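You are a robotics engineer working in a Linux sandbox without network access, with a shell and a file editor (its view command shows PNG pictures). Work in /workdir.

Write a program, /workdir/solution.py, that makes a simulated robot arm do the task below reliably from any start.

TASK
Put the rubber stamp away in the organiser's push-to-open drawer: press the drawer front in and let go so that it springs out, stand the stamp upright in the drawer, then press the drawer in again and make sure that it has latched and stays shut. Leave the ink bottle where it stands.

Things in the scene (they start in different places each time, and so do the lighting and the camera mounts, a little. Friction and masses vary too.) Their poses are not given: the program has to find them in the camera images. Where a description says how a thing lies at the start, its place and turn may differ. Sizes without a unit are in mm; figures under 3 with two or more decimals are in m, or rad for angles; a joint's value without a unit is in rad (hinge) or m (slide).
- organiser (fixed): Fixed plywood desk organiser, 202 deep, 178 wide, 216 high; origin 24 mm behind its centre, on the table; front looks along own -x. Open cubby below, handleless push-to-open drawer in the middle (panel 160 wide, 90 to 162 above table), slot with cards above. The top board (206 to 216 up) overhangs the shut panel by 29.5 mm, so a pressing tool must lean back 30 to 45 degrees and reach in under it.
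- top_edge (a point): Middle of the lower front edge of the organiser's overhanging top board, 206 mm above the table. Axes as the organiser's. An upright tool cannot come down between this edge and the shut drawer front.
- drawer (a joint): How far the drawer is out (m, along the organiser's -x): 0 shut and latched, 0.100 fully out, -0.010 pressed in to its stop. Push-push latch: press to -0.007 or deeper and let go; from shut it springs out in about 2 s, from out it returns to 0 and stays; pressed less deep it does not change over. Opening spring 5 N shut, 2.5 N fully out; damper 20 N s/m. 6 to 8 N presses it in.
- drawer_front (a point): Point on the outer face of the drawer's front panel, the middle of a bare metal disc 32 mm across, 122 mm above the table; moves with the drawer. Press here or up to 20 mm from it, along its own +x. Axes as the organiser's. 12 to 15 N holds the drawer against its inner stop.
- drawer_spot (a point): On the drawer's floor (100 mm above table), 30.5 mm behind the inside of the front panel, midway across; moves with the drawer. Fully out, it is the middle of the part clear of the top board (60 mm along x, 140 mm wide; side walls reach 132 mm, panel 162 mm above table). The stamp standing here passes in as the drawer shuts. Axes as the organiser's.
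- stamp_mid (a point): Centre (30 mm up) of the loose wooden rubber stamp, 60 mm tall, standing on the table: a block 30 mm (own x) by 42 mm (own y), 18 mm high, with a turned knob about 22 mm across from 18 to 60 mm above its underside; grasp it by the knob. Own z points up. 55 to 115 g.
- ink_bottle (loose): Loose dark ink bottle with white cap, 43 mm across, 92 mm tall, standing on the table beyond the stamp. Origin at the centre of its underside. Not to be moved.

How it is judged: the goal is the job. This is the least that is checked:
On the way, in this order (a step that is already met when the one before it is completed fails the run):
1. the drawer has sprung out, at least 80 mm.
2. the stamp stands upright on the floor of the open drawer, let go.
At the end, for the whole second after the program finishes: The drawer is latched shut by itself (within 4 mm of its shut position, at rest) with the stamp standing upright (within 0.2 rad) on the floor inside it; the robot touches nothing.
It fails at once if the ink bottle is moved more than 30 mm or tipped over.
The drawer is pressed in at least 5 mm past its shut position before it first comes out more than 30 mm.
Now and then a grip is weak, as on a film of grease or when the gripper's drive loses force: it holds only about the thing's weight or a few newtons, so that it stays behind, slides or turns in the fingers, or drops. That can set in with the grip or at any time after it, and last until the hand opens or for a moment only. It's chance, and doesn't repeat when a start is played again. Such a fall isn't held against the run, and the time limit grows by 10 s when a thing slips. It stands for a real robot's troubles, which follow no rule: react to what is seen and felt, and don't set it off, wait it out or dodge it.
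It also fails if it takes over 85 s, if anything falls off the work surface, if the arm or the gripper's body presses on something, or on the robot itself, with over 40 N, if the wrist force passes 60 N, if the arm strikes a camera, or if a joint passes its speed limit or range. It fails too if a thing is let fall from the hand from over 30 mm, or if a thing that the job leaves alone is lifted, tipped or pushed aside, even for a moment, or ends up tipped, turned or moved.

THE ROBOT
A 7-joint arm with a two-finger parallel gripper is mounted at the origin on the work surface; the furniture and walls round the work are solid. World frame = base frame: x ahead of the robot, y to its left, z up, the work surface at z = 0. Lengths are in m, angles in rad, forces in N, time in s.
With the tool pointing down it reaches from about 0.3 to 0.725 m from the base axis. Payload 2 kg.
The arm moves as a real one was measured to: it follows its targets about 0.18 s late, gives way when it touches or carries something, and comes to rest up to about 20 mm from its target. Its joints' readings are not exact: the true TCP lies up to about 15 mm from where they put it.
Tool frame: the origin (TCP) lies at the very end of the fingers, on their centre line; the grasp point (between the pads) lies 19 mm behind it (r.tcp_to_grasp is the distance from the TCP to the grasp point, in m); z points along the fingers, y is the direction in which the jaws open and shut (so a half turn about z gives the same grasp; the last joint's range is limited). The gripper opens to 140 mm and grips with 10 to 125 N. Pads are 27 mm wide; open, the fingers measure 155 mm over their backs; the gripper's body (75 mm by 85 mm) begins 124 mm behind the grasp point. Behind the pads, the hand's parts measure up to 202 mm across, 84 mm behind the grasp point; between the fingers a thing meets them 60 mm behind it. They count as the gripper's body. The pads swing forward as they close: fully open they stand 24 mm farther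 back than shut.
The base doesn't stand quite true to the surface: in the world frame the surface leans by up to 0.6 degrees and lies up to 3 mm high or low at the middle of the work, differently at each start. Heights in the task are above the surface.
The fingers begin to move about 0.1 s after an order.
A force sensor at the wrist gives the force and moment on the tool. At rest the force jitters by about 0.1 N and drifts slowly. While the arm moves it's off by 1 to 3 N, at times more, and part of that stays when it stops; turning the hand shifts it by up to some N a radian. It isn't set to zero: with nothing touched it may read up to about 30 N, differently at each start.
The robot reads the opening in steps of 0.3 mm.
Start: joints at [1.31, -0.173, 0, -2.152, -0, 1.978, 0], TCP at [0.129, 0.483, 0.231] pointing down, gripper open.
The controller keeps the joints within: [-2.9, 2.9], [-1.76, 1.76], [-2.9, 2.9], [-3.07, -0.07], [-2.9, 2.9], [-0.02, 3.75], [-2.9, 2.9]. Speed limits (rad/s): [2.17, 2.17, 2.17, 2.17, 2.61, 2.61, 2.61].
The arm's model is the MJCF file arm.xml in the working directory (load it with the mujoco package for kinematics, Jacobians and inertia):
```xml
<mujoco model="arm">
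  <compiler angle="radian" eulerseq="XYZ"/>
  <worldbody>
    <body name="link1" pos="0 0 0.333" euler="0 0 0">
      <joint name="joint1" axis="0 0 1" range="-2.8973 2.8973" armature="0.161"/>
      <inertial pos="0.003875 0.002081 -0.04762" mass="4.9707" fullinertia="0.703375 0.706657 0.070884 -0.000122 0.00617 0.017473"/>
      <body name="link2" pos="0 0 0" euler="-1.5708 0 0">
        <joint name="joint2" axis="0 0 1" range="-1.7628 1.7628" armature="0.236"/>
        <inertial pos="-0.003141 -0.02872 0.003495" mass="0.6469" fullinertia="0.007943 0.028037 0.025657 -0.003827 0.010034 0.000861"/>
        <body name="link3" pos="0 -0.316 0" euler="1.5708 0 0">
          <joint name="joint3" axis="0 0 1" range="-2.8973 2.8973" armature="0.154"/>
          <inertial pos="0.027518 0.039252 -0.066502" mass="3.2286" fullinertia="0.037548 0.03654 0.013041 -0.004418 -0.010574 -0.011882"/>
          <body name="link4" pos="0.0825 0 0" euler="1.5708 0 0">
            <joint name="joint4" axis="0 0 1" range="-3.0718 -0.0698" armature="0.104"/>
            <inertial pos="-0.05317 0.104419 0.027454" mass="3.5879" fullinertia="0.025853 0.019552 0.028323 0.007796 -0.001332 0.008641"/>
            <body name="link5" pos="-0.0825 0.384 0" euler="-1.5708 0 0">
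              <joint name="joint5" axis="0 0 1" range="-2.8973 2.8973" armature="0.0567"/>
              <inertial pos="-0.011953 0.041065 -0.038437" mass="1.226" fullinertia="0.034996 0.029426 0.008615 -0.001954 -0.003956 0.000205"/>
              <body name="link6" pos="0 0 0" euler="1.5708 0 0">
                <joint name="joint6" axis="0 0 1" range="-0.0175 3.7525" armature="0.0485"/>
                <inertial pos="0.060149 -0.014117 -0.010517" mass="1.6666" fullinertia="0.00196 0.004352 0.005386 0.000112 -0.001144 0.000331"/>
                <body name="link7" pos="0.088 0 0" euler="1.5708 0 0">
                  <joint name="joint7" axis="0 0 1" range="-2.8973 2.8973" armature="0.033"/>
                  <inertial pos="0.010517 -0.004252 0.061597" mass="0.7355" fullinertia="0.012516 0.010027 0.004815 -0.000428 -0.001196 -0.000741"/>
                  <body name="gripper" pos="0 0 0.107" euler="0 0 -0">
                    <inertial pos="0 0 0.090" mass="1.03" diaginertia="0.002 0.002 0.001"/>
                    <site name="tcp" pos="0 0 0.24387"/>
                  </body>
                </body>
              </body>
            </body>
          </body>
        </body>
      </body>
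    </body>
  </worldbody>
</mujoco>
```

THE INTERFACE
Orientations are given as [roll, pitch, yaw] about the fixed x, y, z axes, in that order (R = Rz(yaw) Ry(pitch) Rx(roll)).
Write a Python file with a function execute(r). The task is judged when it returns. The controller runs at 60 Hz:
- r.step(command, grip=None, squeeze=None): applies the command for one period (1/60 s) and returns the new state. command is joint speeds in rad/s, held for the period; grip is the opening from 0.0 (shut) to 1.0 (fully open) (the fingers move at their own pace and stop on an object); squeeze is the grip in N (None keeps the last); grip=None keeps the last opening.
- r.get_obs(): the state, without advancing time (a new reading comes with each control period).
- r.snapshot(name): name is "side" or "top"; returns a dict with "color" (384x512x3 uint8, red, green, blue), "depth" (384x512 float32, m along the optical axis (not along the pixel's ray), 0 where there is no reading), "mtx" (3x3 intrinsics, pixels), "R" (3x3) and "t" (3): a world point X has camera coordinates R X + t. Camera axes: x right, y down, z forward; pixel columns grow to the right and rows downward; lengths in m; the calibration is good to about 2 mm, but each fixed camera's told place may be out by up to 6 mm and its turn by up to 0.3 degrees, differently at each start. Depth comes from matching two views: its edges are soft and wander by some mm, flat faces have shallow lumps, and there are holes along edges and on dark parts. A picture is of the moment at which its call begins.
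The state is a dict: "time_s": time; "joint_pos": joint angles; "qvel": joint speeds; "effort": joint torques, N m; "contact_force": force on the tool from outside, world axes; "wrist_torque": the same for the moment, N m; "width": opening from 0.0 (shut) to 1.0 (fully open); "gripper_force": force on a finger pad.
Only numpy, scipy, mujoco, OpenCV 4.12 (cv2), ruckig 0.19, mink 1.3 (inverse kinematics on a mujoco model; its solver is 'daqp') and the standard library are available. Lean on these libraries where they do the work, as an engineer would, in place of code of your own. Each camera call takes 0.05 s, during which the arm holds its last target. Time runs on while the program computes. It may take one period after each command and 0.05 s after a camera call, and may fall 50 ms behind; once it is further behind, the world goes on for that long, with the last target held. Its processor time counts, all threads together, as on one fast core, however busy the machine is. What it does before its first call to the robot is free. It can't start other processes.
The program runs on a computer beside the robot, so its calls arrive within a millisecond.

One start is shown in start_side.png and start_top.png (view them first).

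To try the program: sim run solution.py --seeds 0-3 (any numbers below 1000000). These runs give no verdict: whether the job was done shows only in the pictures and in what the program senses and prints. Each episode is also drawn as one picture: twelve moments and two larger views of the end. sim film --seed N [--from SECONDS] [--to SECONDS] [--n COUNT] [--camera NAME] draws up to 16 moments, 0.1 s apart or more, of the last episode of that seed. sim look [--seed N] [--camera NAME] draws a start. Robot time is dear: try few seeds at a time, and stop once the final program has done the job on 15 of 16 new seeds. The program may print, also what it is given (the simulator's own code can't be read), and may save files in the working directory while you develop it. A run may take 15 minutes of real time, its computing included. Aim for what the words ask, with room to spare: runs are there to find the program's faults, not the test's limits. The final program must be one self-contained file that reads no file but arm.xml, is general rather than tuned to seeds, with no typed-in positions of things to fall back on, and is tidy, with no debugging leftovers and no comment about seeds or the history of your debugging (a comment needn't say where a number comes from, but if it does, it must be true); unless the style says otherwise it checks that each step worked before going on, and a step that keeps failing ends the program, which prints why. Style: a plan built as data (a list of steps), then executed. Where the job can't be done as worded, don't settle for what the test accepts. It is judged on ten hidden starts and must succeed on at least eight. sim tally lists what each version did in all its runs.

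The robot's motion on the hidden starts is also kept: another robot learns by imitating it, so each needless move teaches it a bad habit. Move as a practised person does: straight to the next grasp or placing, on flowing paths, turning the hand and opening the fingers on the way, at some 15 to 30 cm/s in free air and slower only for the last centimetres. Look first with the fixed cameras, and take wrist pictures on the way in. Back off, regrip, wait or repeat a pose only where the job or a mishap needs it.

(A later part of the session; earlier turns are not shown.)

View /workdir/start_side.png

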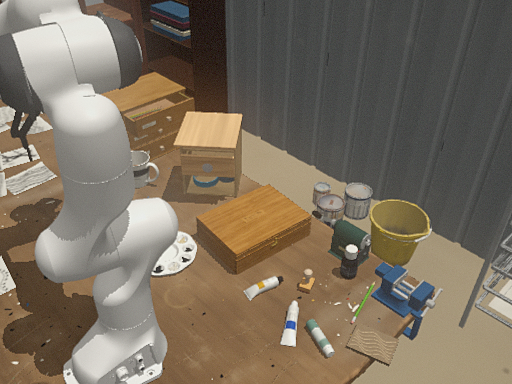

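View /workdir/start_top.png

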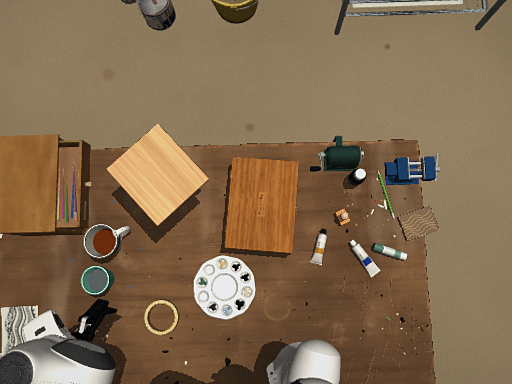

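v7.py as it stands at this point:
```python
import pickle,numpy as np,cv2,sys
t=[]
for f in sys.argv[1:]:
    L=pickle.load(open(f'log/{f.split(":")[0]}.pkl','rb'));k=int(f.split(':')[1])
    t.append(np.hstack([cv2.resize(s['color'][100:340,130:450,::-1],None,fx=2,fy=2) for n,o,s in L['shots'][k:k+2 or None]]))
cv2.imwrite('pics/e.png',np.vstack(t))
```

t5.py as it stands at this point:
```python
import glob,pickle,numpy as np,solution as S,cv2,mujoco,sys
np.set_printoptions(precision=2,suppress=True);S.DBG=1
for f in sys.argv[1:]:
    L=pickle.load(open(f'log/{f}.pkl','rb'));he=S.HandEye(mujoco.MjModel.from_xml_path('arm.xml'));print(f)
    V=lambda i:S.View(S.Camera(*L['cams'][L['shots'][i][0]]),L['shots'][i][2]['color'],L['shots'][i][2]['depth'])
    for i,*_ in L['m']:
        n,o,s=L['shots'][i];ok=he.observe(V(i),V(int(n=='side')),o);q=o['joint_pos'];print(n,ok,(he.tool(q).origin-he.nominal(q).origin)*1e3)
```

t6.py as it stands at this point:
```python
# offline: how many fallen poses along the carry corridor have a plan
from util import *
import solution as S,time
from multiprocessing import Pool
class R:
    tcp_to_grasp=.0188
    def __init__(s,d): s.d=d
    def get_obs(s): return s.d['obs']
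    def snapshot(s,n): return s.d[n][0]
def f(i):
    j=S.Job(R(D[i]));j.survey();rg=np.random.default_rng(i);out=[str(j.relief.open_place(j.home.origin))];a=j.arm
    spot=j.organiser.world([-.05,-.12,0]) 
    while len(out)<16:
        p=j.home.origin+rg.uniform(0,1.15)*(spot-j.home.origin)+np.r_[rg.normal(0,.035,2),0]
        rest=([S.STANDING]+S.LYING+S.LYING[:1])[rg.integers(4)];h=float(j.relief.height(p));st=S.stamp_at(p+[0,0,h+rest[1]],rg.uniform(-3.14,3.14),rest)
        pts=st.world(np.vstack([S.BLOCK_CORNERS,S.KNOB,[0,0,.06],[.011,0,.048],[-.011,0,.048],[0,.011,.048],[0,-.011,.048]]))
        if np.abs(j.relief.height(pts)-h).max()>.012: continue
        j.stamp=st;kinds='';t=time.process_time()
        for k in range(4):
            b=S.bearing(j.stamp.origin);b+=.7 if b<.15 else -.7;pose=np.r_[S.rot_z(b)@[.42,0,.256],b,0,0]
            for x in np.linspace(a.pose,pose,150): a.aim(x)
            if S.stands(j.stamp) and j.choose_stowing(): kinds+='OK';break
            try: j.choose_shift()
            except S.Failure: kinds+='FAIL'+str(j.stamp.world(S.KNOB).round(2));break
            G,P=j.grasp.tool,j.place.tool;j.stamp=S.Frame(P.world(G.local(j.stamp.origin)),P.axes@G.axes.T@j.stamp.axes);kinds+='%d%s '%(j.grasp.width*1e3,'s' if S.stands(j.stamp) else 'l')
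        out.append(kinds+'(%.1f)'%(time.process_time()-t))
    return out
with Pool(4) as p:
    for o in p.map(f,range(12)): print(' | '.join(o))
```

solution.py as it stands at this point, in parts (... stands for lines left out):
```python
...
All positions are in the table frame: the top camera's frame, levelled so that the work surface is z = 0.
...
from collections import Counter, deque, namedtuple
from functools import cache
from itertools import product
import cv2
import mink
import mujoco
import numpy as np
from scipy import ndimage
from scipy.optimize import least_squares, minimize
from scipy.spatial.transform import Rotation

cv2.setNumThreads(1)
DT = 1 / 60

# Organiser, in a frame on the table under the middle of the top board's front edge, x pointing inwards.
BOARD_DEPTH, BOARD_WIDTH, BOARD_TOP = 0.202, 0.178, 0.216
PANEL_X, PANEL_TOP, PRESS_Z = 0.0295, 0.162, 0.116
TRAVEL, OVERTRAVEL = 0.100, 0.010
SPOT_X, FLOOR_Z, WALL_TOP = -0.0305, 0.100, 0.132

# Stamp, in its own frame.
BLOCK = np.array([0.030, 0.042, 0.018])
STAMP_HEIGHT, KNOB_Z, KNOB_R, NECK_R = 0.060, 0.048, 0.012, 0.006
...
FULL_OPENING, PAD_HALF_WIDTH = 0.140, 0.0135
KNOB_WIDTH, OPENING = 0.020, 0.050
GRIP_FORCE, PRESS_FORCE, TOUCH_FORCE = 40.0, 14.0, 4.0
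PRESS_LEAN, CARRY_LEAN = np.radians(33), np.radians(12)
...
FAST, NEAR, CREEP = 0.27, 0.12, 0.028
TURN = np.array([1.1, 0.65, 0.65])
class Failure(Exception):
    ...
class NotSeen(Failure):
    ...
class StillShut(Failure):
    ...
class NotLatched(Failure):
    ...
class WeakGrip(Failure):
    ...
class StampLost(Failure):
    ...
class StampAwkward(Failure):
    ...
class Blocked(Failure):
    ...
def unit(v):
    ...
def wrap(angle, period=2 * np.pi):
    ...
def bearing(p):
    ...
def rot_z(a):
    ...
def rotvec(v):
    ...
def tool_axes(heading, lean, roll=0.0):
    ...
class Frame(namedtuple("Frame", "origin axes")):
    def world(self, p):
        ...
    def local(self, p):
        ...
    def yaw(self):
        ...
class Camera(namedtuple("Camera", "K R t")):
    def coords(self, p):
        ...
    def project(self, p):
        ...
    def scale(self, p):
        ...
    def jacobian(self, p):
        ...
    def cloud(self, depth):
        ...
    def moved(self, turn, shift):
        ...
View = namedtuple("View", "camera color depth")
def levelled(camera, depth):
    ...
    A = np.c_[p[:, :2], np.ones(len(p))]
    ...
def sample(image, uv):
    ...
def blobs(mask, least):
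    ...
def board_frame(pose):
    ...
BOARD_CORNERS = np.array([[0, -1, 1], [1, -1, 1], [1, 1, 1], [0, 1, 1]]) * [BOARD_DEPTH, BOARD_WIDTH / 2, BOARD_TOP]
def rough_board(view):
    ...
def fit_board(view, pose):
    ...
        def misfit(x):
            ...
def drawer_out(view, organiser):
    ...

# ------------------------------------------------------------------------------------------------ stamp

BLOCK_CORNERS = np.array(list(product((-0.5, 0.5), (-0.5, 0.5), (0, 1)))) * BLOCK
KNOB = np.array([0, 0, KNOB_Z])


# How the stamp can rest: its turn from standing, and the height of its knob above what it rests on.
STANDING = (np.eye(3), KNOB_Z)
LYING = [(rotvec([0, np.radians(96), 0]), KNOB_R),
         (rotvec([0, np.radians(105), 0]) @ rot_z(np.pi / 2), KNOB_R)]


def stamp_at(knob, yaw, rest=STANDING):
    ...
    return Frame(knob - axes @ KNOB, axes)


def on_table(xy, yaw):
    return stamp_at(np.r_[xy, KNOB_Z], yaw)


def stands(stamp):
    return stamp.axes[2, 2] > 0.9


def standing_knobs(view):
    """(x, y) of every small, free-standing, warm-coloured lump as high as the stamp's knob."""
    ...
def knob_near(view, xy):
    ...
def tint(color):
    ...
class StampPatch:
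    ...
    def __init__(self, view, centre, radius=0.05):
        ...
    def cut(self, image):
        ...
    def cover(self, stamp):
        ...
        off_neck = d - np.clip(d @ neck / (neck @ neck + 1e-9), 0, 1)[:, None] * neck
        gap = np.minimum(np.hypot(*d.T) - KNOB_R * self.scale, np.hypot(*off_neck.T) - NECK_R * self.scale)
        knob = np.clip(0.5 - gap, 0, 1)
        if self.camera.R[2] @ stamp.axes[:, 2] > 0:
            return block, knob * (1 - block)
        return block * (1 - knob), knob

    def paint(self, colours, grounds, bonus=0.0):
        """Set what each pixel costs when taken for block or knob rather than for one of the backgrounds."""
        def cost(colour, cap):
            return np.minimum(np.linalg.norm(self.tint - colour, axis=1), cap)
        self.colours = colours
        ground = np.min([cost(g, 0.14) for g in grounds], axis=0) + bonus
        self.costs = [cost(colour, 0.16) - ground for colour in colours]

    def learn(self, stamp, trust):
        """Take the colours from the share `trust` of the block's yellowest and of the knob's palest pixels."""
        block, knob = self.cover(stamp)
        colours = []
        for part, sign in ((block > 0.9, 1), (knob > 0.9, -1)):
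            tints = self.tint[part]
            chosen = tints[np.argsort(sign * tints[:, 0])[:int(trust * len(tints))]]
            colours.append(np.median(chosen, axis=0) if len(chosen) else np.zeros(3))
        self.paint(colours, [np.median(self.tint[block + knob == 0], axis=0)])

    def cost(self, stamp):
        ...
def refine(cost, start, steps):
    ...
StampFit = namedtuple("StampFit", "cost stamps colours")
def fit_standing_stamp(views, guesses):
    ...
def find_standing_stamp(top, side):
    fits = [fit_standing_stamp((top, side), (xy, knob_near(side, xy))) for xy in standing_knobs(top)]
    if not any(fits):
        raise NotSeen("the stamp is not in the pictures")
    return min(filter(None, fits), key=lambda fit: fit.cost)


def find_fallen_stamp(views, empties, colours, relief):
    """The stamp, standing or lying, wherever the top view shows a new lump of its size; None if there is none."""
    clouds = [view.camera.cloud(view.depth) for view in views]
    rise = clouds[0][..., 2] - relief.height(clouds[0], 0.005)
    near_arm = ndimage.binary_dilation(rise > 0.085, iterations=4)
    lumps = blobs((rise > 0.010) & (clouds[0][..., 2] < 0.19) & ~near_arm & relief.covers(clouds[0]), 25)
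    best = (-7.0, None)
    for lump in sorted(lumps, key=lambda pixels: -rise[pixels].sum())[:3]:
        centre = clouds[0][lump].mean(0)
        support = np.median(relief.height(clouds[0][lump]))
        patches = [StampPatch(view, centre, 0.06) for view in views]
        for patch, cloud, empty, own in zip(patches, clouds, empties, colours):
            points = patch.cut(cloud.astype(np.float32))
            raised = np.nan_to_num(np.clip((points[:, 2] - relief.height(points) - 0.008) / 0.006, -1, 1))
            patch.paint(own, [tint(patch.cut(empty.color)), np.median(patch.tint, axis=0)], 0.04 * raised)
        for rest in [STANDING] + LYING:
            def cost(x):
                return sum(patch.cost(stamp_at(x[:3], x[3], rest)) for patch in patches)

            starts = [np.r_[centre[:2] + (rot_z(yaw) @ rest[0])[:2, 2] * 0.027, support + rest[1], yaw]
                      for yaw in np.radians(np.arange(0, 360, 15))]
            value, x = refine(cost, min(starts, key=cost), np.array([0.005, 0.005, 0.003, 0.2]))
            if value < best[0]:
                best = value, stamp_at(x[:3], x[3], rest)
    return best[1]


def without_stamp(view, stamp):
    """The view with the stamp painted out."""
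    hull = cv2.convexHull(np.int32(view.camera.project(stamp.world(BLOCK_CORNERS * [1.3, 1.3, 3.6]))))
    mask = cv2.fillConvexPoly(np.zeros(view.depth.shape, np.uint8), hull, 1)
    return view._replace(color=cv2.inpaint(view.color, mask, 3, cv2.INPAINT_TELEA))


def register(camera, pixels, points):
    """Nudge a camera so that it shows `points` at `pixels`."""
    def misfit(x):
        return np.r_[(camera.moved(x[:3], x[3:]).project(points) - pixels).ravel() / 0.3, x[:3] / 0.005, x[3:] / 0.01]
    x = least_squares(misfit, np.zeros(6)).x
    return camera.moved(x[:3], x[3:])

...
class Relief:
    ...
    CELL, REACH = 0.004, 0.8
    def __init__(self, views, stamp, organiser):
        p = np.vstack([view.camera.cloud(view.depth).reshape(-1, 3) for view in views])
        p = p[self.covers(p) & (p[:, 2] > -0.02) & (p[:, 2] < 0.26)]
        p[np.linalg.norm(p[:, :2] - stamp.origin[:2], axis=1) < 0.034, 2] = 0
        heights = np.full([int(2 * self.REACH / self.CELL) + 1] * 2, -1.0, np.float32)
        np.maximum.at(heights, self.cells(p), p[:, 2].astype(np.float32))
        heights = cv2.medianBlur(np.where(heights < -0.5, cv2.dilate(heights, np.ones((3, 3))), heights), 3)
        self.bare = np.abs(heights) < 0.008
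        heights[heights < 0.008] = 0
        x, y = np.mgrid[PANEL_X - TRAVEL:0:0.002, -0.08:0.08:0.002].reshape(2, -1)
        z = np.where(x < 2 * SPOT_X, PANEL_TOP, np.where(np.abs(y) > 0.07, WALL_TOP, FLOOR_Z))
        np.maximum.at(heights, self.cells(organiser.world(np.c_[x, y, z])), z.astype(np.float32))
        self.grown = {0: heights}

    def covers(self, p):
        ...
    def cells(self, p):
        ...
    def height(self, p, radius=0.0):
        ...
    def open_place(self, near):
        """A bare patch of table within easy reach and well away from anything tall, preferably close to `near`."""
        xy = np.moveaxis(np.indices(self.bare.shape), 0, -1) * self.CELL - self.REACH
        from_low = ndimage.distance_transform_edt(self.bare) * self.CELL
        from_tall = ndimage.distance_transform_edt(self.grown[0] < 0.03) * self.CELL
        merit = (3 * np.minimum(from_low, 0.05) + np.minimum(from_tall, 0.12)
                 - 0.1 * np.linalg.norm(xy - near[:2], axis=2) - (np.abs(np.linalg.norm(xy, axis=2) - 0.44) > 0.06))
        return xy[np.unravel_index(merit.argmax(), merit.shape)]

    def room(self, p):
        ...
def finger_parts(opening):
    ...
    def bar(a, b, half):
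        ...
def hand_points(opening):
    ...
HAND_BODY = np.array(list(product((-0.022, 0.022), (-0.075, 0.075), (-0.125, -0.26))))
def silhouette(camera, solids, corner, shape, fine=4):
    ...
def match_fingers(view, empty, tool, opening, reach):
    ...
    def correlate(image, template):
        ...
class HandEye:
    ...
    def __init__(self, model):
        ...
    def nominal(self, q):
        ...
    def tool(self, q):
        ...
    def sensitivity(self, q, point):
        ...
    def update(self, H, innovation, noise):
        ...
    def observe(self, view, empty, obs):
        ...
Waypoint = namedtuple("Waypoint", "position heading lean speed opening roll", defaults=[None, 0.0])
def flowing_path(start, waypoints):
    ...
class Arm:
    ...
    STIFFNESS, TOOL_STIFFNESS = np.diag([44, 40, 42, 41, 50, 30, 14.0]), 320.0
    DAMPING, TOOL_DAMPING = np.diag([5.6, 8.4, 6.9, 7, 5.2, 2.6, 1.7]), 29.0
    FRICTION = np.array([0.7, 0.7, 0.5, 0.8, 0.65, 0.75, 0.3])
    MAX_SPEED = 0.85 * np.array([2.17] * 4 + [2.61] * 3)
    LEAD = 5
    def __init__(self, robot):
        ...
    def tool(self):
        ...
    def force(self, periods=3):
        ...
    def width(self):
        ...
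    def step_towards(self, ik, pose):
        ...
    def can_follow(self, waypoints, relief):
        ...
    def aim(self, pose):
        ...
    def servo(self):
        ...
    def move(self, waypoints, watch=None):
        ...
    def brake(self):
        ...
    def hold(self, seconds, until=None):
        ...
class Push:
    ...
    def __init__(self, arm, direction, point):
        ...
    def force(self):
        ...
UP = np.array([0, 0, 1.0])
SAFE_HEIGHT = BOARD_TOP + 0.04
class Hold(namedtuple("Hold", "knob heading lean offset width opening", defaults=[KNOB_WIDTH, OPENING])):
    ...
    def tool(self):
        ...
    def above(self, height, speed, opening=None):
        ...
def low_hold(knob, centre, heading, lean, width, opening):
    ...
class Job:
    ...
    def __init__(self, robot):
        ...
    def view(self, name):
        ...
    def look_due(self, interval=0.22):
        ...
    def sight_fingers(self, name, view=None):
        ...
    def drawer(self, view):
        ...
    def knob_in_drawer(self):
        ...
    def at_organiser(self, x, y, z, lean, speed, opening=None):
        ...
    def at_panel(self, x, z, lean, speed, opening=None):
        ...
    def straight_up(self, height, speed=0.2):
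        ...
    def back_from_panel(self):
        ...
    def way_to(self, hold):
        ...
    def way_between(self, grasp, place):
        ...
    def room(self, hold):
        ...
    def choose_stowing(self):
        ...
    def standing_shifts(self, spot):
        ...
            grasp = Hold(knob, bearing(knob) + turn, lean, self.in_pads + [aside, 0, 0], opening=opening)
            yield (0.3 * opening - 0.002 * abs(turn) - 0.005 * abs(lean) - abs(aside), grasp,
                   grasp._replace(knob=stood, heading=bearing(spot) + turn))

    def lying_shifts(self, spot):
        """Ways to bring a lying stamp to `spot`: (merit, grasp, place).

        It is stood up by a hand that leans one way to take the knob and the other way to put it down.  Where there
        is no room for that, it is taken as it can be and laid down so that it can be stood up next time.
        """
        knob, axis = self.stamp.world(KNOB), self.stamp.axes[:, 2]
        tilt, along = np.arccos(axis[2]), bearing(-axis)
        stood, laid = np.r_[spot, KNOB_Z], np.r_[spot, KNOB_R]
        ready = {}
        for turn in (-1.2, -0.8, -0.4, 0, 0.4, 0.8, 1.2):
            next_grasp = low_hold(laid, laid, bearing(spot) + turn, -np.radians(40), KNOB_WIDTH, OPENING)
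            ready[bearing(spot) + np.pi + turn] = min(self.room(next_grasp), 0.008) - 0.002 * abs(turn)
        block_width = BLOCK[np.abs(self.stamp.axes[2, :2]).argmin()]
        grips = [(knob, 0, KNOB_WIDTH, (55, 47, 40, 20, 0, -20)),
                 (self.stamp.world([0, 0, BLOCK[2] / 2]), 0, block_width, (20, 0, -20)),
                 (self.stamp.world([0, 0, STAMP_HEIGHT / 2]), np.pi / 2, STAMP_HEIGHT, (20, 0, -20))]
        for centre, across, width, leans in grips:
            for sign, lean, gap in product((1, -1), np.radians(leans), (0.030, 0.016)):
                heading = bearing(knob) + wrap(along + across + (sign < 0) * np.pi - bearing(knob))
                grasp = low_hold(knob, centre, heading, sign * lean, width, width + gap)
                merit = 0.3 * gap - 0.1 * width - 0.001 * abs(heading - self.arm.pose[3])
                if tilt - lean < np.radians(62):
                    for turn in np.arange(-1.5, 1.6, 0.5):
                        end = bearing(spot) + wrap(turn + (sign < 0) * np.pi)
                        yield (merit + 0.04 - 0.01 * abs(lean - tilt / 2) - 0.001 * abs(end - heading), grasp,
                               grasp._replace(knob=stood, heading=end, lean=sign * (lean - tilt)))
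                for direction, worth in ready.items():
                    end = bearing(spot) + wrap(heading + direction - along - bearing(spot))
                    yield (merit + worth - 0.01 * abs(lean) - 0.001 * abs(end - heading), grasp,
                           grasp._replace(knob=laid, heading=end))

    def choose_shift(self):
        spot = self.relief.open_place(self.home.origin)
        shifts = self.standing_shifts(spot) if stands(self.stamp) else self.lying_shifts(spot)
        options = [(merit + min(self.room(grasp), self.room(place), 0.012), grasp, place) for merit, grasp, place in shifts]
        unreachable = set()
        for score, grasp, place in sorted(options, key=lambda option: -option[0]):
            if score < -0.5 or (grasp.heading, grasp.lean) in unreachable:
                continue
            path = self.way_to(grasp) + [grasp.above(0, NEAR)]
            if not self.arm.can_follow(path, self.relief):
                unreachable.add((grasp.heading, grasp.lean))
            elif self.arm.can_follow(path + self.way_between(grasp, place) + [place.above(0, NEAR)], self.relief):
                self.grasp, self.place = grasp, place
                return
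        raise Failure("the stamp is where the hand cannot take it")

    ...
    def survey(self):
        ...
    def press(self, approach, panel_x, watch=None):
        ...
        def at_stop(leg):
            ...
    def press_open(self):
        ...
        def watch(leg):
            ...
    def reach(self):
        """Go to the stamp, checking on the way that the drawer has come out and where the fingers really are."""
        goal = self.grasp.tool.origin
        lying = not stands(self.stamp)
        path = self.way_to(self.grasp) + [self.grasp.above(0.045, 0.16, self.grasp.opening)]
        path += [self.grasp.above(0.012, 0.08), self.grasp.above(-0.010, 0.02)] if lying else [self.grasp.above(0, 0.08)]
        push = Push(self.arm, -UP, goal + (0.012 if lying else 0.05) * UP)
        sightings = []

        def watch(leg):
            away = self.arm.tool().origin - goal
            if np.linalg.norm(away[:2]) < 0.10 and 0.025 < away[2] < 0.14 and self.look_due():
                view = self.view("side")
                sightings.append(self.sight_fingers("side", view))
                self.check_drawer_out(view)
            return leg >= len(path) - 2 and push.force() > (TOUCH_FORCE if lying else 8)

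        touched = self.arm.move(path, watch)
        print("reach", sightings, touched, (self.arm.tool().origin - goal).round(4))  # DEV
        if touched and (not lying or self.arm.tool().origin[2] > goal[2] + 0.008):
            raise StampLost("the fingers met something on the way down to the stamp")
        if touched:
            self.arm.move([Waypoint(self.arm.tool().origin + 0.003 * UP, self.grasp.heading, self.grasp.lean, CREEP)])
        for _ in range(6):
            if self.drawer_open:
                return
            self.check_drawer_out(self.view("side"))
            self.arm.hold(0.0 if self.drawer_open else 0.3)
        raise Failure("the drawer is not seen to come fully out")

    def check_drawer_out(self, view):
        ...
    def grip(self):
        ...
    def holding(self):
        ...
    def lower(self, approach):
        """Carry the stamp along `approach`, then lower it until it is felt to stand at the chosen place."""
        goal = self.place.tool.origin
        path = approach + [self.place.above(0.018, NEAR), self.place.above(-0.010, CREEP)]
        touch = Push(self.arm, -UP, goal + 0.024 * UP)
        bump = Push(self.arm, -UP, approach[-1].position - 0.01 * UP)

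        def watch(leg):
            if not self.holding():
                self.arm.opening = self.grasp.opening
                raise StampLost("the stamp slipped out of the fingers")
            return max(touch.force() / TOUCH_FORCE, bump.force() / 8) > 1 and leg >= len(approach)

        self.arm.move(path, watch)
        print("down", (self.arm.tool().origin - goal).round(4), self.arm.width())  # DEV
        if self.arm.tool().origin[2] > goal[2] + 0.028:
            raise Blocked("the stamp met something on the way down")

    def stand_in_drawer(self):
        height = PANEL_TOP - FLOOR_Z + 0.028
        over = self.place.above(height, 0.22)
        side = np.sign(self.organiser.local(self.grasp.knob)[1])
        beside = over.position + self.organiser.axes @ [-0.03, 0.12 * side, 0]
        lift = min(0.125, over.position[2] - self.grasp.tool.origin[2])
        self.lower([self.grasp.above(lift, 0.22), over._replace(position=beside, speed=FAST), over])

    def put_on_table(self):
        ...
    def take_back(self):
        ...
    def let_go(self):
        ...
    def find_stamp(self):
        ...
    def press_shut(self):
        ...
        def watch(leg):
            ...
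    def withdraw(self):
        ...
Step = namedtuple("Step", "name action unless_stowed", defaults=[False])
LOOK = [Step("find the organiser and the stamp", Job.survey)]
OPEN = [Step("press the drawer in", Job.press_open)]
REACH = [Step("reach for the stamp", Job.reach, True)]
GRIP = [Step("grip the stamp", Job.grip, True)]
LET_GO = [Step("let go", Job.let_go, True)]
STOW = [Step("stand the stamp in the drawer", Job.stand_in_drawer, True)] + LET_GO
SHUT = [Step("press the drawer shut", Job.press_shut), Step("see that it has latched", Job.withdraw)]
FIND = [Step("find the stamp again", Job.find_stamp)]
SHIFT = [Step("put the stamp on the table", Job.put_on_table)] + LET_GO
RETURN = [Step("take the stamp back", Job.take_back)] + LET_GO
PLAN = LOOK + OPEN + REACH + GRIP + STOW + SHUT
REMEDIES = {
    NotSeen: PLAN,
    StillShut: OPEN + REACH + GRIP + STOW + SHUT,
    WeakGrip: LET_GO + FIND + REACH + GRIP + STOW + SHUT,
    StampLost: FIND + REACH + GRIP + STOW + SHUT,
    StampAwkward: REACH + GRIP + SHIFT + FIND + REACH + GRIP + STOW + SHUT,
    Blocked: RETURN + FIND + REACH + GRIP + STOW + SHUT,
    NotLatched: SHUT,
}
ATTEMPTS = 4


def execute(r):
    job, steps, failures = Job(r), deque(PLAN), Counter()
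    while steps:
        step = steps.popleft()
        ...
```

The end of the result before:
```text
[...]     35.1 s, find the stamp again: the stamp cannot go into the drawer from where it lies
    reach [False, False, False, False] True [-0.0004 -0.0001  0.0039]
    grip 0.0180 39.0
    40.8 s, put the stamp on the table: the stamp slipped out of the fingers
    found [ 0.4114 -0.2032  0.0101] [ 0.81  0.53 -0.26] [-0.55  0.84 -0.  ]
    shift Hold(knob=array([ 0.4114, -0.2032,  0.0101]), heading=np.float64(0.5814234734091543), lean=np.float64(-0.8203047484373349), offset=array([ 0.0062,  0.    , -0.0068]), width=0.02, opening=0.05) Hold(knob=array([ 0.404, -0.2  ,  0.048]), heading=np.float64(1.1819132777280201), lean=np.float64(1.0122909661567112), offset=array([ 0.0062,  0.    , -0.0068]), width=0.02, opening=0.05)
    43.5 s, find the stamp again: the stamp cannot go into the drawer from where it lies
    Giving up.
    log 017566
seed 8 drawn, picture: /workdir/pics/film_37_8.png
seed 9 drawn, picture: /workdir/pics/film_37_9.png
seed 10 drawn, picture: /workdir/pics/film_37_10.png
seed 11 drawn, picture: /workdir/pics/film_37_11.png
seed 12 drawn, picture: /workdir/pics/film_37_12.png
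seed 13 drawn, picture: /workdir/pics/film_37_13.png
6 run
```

```bash
cd /workdir; python v7.py 001515:-4 001515:-2 053347:-2; sim film --seed 8 --from 9.3 --to 10.9 --n 16;  sim film --seed 11 --from 10.2 --to 11.8 --n 16; sim film --seed 13 --from 30 --to 32.6 --n 12
```

View /workdir/pics/e.png

```text
picture: /workdir/pics/part_2_8.png
picture: /workdir/pics/part_3_11.png
picture: /workdir/pics/part_4_13.png
```

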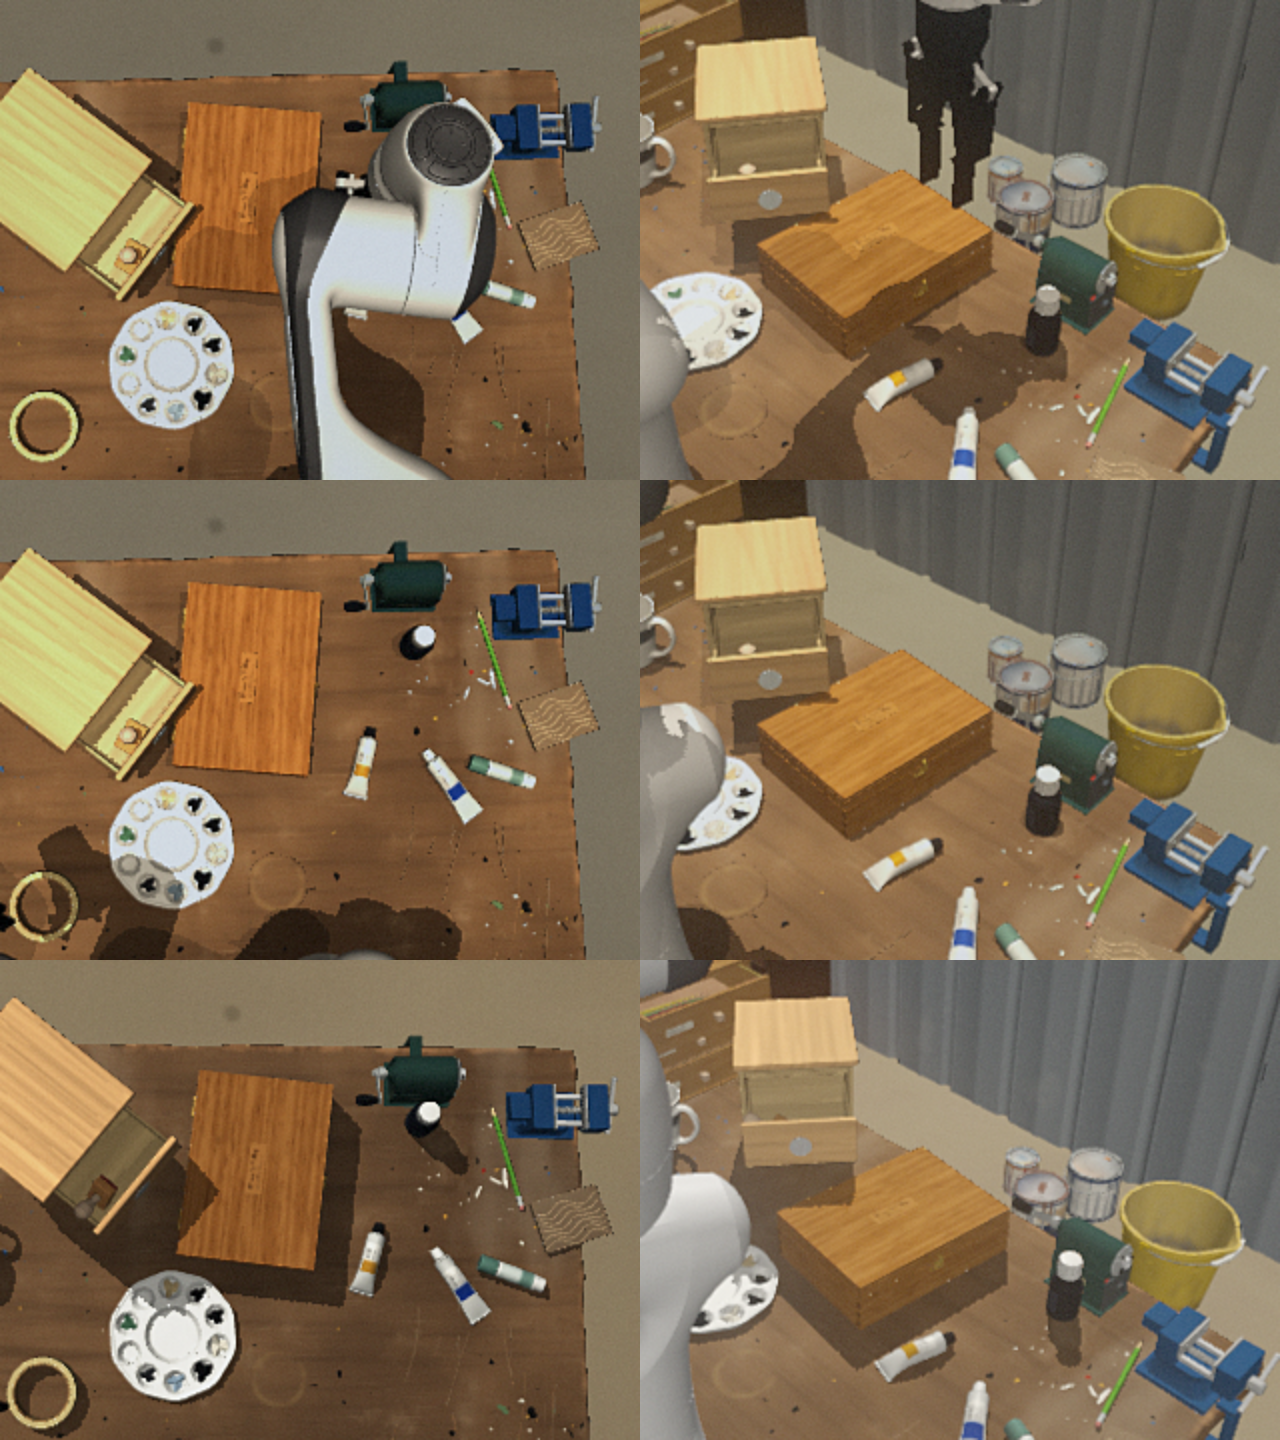

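```bash
cd /workdir; python - <<'E'
s=open('solution.py').read()
a=s.index("# How the stamp can rest");b=s.index("def stands(")
s=s[:a]+'''# How the stamp can come to rest: tilt from upright, turn about its own axis, height of the knob over the surface.
RESTS = [(0.0, 0.0, KNOB_Z),
         (np.radians(96), 0.0, KNOB_R), (np.radians(105), np.pi / 2, KNOB_R),
         (np.radians(60), 0.0, 0.038), (np.radians(60), np.pi / 2, 0.042)]


def stamp_at(knob, yaw, tilt=0.0, spin=0.0):
    c, s = np.cos(tilt), np.sin(tilt)
    axes = rot_z(yaw) @ np.array([[c, 0, s], [0, 1, 0], [-s, 0, c]]) @ rot_z(spin)
    return Frame(knob - axes @ KNOB, axes)


def on_table(xy, yaw):
    return stamp_at(np.r_[xy, KNOB_Z], yaw)


def lies_flat(stamp):
    return stamp.axes[2, 2] < 0.1


'''+s[b:]
a=s.index("    def paint(");b=s.index("    def learn(")
s=s[:a]+'''    def paint(self, colours, grounds, shades=(0.0,)):
        """Set what each pixel costs when taken for block or knob rather than for one of the backgrounds."""
        def cost(choices, cap):
            return np.minimum(np.min([np.linalg.norm(self.tint - c, axis=1) for c in choices], axis=0), cap)
        self.colours = colours
        self.costs = [cost([c - [0, 0, shade] for shade in shades], 0.16) - cost(grounds, 0.14) for c in colours]

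'''+s[b:]
a=s.index("def find_fallen_stamp");b=s.index("def without_stamp")
s=s[:a]+'''def find_fallen_stamp(views, empties, colours, relief):
    """The stamp, however it rests, wherever the top view shows a new lump of its size; None if there is none."""
    clouds = [view.camera.cloud(view.depth).astype(np.float32) for view in views]
    z = clouds[0][..., 2]
    rise = z - relief.height(clouds[0], 0.005)
    near_arm = ndimage.binary_dilation(z > BOARD_TOP + 0.02, iterations=4)
    lumps = blobs((rise > 0.010) & (rise < 0.075) & (z < 0.19) & ~near_arm & relief.covers(clouds[0]), 25)
    z = cv2.medianBlur(np.nan_to_num(z), 3)
    best = (-6.0, None)
    for lump in sorted(lumps, key=lambda pixels: -rise[pixels].sum())[:3]:
        centre = clouds[0][lump].mean(0)
        support = np.median(relief.height(clouds[0][lump]))
        patches = [StampPatch(view, centre, 0.06) for view in views]
        for patch, cloud, empty, own in zip(patches, clouds, empties, colours):
            patch.paint(own, [tint(patch.cut(empty.color)), np.median(patch.tint, axis=0)], (0.0, 0.05, 0.1))
            points = patch.cut(cloud)
            raised = np.nan_to_num(np.clip((points[:, 2] - relief.height(points) - 0.008) / 0.006, -1, 1))
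            hidden = (raised < 0) & (relief.height(points, 0.008) > support + 0.02) & (
                patch.camera.coords(points)[:, 2] < patch.camera.coords(centre)[2])
            patch.costs = [np.where(hidden, 0, cost - 0.04 * raised) for cost in patch.costs]
        for tilt, spin, height in RESTS:
            def cost(x):
                knob_top = sample(z, views[0].camera.project(x[:3])[None, None])[0, 0]
                stamp = stamp_at(x[:3], x[3], tilt, spin)
                return sum(patch.cost(stamp) for patch in patches) + min(abs(x[2] + 0.008 - knob_top) / 0.004, 6)

            starts = [np.r_[centre[:2] + rot_z(yaw)[:2, 0] * np.sin(tilt) * 0.025, support + height, yaw]
                      for yaw in np.radians(np.arange(0, 360, 15))]
            value, x = refine(cost, min(starts, key=cost), np.array([0.005, 0.005, 0.003, 0.2]))
            if value < best[0]:
                best = value, stamp_at(x[:3], x[3], tilt, spin)
            print("  fit", centre.round(3), round(tilt, 1), round(value, 1), x.round(3)) if DBG else 0  # DEV
    return best[1]


'''+s[b:]
s=s.replace("DT = 1 / 60\n","DT = 1 / 60\nDBG = 0  # DEV\n")
s=s.replace("self.bare = np.abs(heights) < 0.008","self.bare = np.abs(heights) < 0.012").replace("- 0.1 * np.linalg.norm(xy - near[:2], axis=2)","- 0.2 * np.linalg.norm(xy - near[:2], axis=2)")

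a=s.index("        It is stood up by a hand");b=s.index("    def choose_shift")
s=s[:a]+'''        It is stood up by a hand that leans one way to take it and the other way to put it down.  Where there is no
        room for that, it is taken as it can be and laid down so that it can be stood up next time.
        """
        knob, axis = self.stamp.world(KNOB), self.stamp.axes[:, 2]
        tilt, along = np.arccos(axis[2]), bearing(-axis)
        stood, laid = np.r_[spot, KNOB_Z], np.r_[spot, KNOB_R]
        block_width = BLOCK[np.abs(self.stamp.axes[2, :2]).argmin()]
        shoulder = BLOCK[2] + 0.005

        ready = {}
        for turn in (-1.2, -0.8, -0.4, 0, 0.4, 0.8, 1.2):
            centre = laid - rot_z(bearing(spot) + turn)[:, 0] * (KNOB_Z - shoulder)
            following = low_hold(laid, centre, bearing(spot) + turn, -np.radians(47), block_width, block_width + 0.03)
            ready[bearing(spot) + np.pi + turn] = min(self.room(following), 0.016) - 0.002 * abs(turn) - 0.016

        # Height on the stamp's axis, turn of the jaws, width between them, leans in degrees, and how sure a grip it is.
        grips = [(KNOB_Z, 0, KNOB_WIDTH, (20, 0, -20), 0.002)]
        if lies_flat(self.stamp):
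            grips += [(shoulder, 0, block_width, (54, 47, 40), 0.0),
                      (BLOCK[2] / 2, 0, block_width, (20, 0, -20), 0.002),
                      (STAMP_HEIGHT / 2, np.pi / 2, STAMP_HEIGHT, (20, 0, -20), -0.004)]
        for height, across, width, leans, sure in grips:
            for sign, lean, gap in product((1, -1), np.radians(leans), (0.030, 0.016)):
                heading = bearing(knob) + wrap(along + across + (sign < 0) * np.pi - bearing(knob))
                grasp = low_hold(knob, self.stamp.world([0, 0, height]), heading, sign * lean, width, width + gap)
                merit = sure + 0.3 * gap - 0.002 * abs(heading - self.arm.pose[3])
                if tilt - lean < np.radians(62):
                    for turn in np.arange(-1.6, 1.7, 0.4):
                        end = bearing(spot) + wrap(turn + (sign < 0) * np.pi)
                        yield (merit + 0.03 - 0.01 * abs(lean - tilt / 2) - 0.002 * abs(end - heading), grasp,
                               grasp._replace(knob=stood, heading=end, lean=sign * (lean - tilt)))
                for direction, worth in ready.items():
                    end = bearing(spot) + wrap(heading + direction - along - bearing(spot))
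                    yield (merit + worth - 0.01 * abs(lean) - 0.002 * abs(end - heading), grasp,
                           grasp._replace(knob=laid, heading=end))

'''+s[b:]
a=s.index("        lying = not stands(self.stamp)");b=s.index("        for _ in range(6):")
s=s[:a]+'''        low = lies_flat(self.stamp)
        path = self.way_to(self.grasp) + [self.grasp.above(0.045, 0.16, self.grasp.opening)]
        path += [self.grasp.above(0.014, 0.08), self.grasp.above(-0.010, 0.02)] if low else [self.grasp.above(0, 0.08)]
        push = Push(self.arm, -UP, goal + (0.018 if low else 0.05) * UP)
        names = deque(["side", "top"] if abs(self.grasp.lean) > 0.5 else ["side"])
        sightings = []

        def watch(leg):
            away = self.arm.tool().origin - goal
            if np.linalg.norm(away[:2]) < 0.10 and 0.025 < away[2] < 0.14 and self.look_due():
                view = self.view(names[0])
                sightings.append(self.sight_fingers(names[0], view))
                self.check_drawer_out(view)
                names.rotate()
            return push.force() > (TOUCH_FORCE if low else 8) and leg >= len(path) - 2

        touched = self.arm.move(path, watch)
        print("reach", sightings, touched, (self.arm.tool().origin - goal).round(4))  # DEV
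        if touched and (not low or self.arm.tool().origin[2] > goal[2] + 0.014):
            raise StampLost("the fingers met something on the way down to the stamp")
        if touched:
            self.arm.move([Waypoint(self.arm.tool().origin + 0.003 * UP, self.grasp.heading, self.grasp.lean, CREEP)])
'''+s[b:]
s=s.replace("goal[2] + 0.028:\n            raise Blocked","goal[2] + 0.040:\n            raise Blocked")
s=s.replace("@ [-0.03, 0.12 * side, 0]","@ [-0.05, 0.10 * side, 0]").replace("ATTEMPTS = 4","ATTEMPTS = 5")
open('solution.py','w').write(s)
E
sed -i 's/rest=(\[S.STANDING\].*\]\;h=float/rest=S.RESTS[[0,1,1,2][rg.integers(4)]];h=float/; s/h+rest\[1\]\],rg.uniform(-3.14,3.14),rest)/h+rest[2]],rg.uniform(-3.14,3.14),*rest[:2])/' t6.py
cat > t7.py <<'E'
import pickle,numpy as np,cv2,sys,solution as S,time
np.set_printoptions(precision=3,suppress=True);S.DBG=len(sys.argv)<4
t=[]
for f in sys.argv[1:]:
    L=pickle.load(open(f'log/{f}.pkl','rb'));sh=L['shots']
    class R:
        tcp_to_grasp=.0188;k=0
        def get_obs(s): return sh[0][1]
        def snapshot(s,n): return sh[s.k+(n=='side')][2]
    r=R();j=S.Job(r);j.survey()
    for k in range(2,len(sh)-1):
        if sh[k][0]=='top' and sh[k+1][0]=='side' and sh[k+1][1]['time_s']-sh[k][1]['time_s']<.1:
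            r.k=k;vs=[j.view('top'),j.view('side')];t0=time.process_time();st=S.find_fallen_stamp(vs,j.empty.values(),j.colours,j.relief)
            print(f,k,'%.2f'%(time.process_time()-t0),st and (st.world(S.KNOB),st.axes[:,2]))
            if st:
              for v in vs:
                u=v.camera.project(st.world([0,0,.03])).astype(int);im=cv2.resize(v.color[u[1]-18:u[1]+18,u[0]-18:u[0]+18,::-1],None,fx=5,fy=5,interpolation=0)
                P=(v.camera.project(st.world(np.vstack([S.BLOCK_CORNERS,S.KNOB])))-u+18.5)*5
                cv2.polylines(im,[cv2.convexHull(np.int32(P[:8]))],True,(255,0,0));cv2.circle(im,tuple(np.int32(P[8])),int(5*.012*v.camera.scale(st.origin)),(255,0,0));t.append(im)
while len(t)%8:t.append(t[0]*0)
cv2.imwrite('pics/e.png',np.vstack([np.hstack(t[i:i+8]) for i in range(0,len(t),8)]))
E
export OMP_NUM_THREADS=1 OPENBLAS_NUM_THREADS=1; python t6.py; python t7.py 001515 053347; python t7.py 001515 053347 035431 023127 028434 017566
```

View /workdir/pics/e.png

```text
[ 0.432 -0.24 ] | OK(0.0) | 30s OK(0.2) | OK(0.0) | OK(0.0) | 42s OK(0.2) | OK(0.0) | 30s OK(0.2) | 30s OK(0.2) | 30s OK(0.2) | 20l 42s OK(0.4) | 20l 42s OK(0.4) | 30l 30s OK(0.4) | 20l 30s OK(0.4) | 60l 42s OK(0.4) | 30l 30s OK(0.4)
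[ 0.452 -0.1  ] | 30s OK(0.3) | 30s OK(0.2) | 30l 30s OK(0.4) | 42s OK(0.2) | 42l 42s OK(0.5) | 42s OK(0.2) | 42s OK(0.2) | 42s OK(0.2) | 20l 42s OK(0.5) | 42s OK(0.2) | 42l 42s OK(0.6) | 20l 42s OK(0.6) | 42s OK(0.2) | 42s OK(0.2) | 20l 30s OK(0.4)
[ 0.432 -0.196] | 42s OK(0.2) | OK(0.0) | 42s OK(0.2) | 60l 42s OK(0.4) | 30s OK(0.2) | OK(0.0) | 20l 42s OK(0.4) | OK(0.0) | OK(0.0) | 30l 30s OK(0.4) | 42s OK(0.2) | OK(0.0) | OK(0.0) | OK(0.0) | 42s OK(0.2)
[ 0.432 -0.2  ] | 42l 42s OK(0.4) | OK(0.0) | 30s OK(0.2) | 42s OK(0.2) | OK(0.0) | 30s OK(0.2) | 42l 42s OK(0.4) | 20l 42s OK(0.4) | 42s OK(0.2) | 20l 42s OK(0.4) | OK(0.0) | OK(0.0) | 42s OK(0.2) | 20s OK(0.2) | 42s OK(0.3)
[ 0.42 -0.22] | 20s OK(0.2) | 20l 30s OK(0.4) | 20l 42s OK(0.4) | 42s OK(0.2) | 20l 30s OK(0.4) | OK(0.0) | 42l 42s OK(0.4) | OK(0.0) | OK(0.0) | 30s OK(0.2) | 42l 42s OK(0.4) | 20l 30s OK(0.4) | 30l 30s OK(0.4) | 20l 30s OK(0.4) | 42s OK(0.2)
[ 0.404 -0.236] | 20l 42s OK(0.5) | 42l 42s OK(0.4) | 60l 42s OK(0.4) | 42s OK(0.2) | 60l 30s OK(0.4) | 60l 42s OK(0.4) | 42l 42s OK(0.4) | OK(0.0) | OK(0.0) | 30s OK(0.2) | 20l 42s OK(0.4) | OK(0.0) | 30s OK(0.2) | 20l 42s OK(0.4) | 42s OK(0.2)
[ 0.416 -0.172] | 20l 42s OK(0.5) | 20l 30s OK(0.4) | OK(0.0) | OK(0.0) | OK(0.0) | 42s OK(0.2) | 42s OK(0.2) | OK(0.0) | OK(0.0) | 20l 42s OK(0.5) | 42s OK(0.2) | 42s OK(0.2) | OK(0.0) | OK(0.0) | 20l 30s OK(0.4)
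[ 0.444 -0.2  ] | 30s OK(0.2) | 42s OK(0.2) | OK(0.0) | 42s OK(0.2) | 42s OK(0.2) | OK(0.0) | 42l 42s OK(0.4) | 42s OK(0.2) | OK(0.0) | 30l 30s OK(0.4) | 30s OK(0.2) | 20l 42s OK(0.4) | 42l 42s OK(0.4) | 30l 30s OK(0.4) | OK(0.0)
[ 0.396 -0.256] | 42l 42s OK(0.5) | 20l 30s OK(0.4) | OK(0.0) | OK(0.0) | 42s OK(0.2) | OK(0.0) | 60l 42s OK(0.5) | OK(0.0) | OK(0.0) | 42s OK(0.2) | 20l 42s OK(0.5) | 30s OK(0.2) | 42s OK(0.2) | 30s OK(0.2) | OK(0.0)
[ 0.436 -0.196] | 42s OK(0.2) | 42s OK(0.2) | OK(0.0) | 20l 30s OK(0.3) | 42s OK(0.2) | 20l 42s OK(0.4) | 42s OK(0.2) | 42s OK(0.2) | 42s OK(0.2) | 42s OK(0.2) | OK(0.0) | OK(0.0) | 60l 42s OK(0.4) | 42l 42s OK(0.4) | OK(0.0)
[ 0.432 -0.196] | 42l 42s OK(0.4) | 20l 42s OK(0.4) | 60l 42s OK(0.4) | 42s OK(0.2) | OK(0.0) | 42s OK(0.2) | 20l 30s OK(0.4) | 42s OK(0.2) | 60l 30s OK(0.4) | OK(0.0) | 30s OK(0.2) | 20l 30s OK(0.4) | OK(0.0) | 30l 30s OK(0.4) | 20l 42s OK(0.4)
[ 0.412 -0.228] | 42s OK(0.3) | 42s OK(0.2) | 42s OK(0.2) | OK(0.0) | 42s OK(0.2) | OK(0.0) | 20l 42s OK(0.4) | OK(0.0) | 42s OK(0.2) | OK(0.0) | 42s OK(0.2) | 20l 42s OK(0.4) | 20l 42s OK(0.4) | 42s OK(0.2) | OK(0.0)
  fit [0.378 0.25  0.132] 0.0 -13.5 [0.378 0.252 0.151 1.013]
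  fit [0.378 0.25  0.132] 1.7 -1.7 [0.389 0.224 0.109 5.273]
  fit [0.378 0.25  0.132] 1.8 -2.6 [0.391 0.225 0.104 5.347]
  fit [0.378 0.25  0.132] 1.0 -1.2 [0.388 0.268 0.137 1.007]
  fit [0.378 0.25  0.132] 1.0 -2.4 [0.374 0.218 0.145 4.645]
001515 13 0.16 (array([0.378, 0.252, 0.151]), array([0., 0., 1.]))
  fit [0.378 0.251 0.132] 0.0 -13.2 [0.379 0.253 0.148 0.977]
  fit [0.378 0.251 0.132] 1.7 -1.5 [0.39  0.267 0.107 0.862]
  fit [0.378 0.251 0.132] 1.8 -3.1 [0.39  0.264 0.113 0.697]
  fit [0.378 0.251 0.132] 1.0 -1.5 [0.389 0.268 0.138 0.987]
  fit [0.378 0.251 0.132] 1.0 -0.2 [0.389 0.268 0.137 0.913]
  fit [0.409 0.212 0.12 ] 0.0 7.3 [0.393 0.222 0.148 0.736]
  fit [0.409 0.212 0.12 ] 1.7 8.0 [0.388 0.226 0.111 2.761]
  fit [0.409 0.212 0.12 ] 1.8 7.2 [0.389 0.223 0.114 2.464]
  fit [0.409 0.212 0.12 ] 1.0 -2.7 [0.343 0.245 0.143 3.194]
  fit [0.409 0.212 0.12 ] 1.0 -0.1 [0.388 0.212 0.15  5.187]
001515 15 0.35 (array([0.379, 0.253, 0.148]), array([0., 0., 1.]))
  fit [0.407 0.3   0.131] 0.0 3.6 [0.394 0.317 0.143 0.816]
  fit [0.407 0.3   0.131] 1.7 -7.1 [0.389 0.327 0.116 2.115]
  fit [0.407 0.3   0.131] 1.8 -3.1 [0.391 0.324 0.11  2.255]
  fit [0.407 0.3   0.131] 1.0 -15.0 [0.388 0.319 0.144 2.289]
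  fit [0.407 0.3   0.131] 1.0 -17.2 [0.388 0.32  0.143 2.4  ]
053347 14 0.17 (array([0.388, 0.32 , 0.143]), array([-0.639,  0.585,  0.5  ]))
  fit [0.407 0.301 0.131] 0.0 2.7 [0.41  0.309 0.123 1.016]
  fit [0.407 0.301 0.131] 1.7 -10.1 [0.39  0.323 0.138 2.058]
  fit [0.407 0.301 0.131] 1.8 -3.6 [0.389 0.33  0.113 2.142]
  fit [0.407 0.301 0.131] 1.0 -15.3 [0.388 0.319 0.142 2.282]
  fit [0.407 0.301 0.131] 1.0 -18.3 [0.387 0.319 0.141 2.444]
053347 16 0.20 (array([0.387, 0.319, 0.141]), array([-0.664,  0.556,  0.5  ]))
001515 13 0.17 (array([0.378, 0.252, 0.151]), array([0., 0., 1.]))
001515 15 0.35 (array([0.379, 0.253, 0.148]), array([0., 0., 1.]))
053347 14 0.18 (array([0.388, 0.32 , 0.143]), array([-0.639,  0.585,  0.5  ]))
053347 16 0.20 (array([0.387, 0.319, 0.141]), array([-0.664,  0.556,  0.5  ]))
035431 13 0.54 (array([0.59 , 0.002, 0.087]), array([ 0.748, -0.611, -0.259]))
035431 19 0.19 (array([ 0.443, -0.192,  0.011]), array([ 0.873, -0.413, -0.259]))
035431 25 0.19 (array([ 0.44 , -0.19 ,  0.011]), array([ 0.91 , -0.323, -0.259]))
035431 31 0.17 (array([ 0.448, -0.193,  0.048]), array([0., 0., 1.]))
023127 13 0.41 (array([0.539, 0.015, 0.087]), array([ 0.426, -0.867, -0.259]))
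023127 19 0.62 (array([0.539, 0.014, 0.087]), array([ 0.426, -0.867, -0.259]))
023127 26 0.42 (array([0.532, 0.028, 0.087]), array([ 0.606, -0.752, -0.259]))
023127 32 0.18 (array([ 0.426, -0.196,  0.048]), array([0., 0., 1.]))
028434 14 0.17 (array([ 0.491, -0.126,  0.011]), array([-0.668,  0.737, -0.105]))
028434 20 0.32 (array([ 0.423, -0.125,  0.009]), array([ 0.991, -0.085, -0.105]))
028434 26 0.44 (array([ 0.427, -0.126,  0.049]), array([0., 0., 1.]))
017566 13 0.24 (array([0.484, 0.14 , 0.088]), array([ 0.377,  0.89 , -0.259]))
017566 19 0.30 (array([ 0.405, -0.2  ,  0.011]), array([ 0.7  ,  0.666, -0.259]))
017566 25 0.17 (array([ 0.408, -0.202,  0.011]), array([ 0.757,  0.6  , -0.259]))
017566 31 0.31 (array([ 0.411, -0.203,  0.011]), array([ 0.804,  0.535, -0.259]))
```

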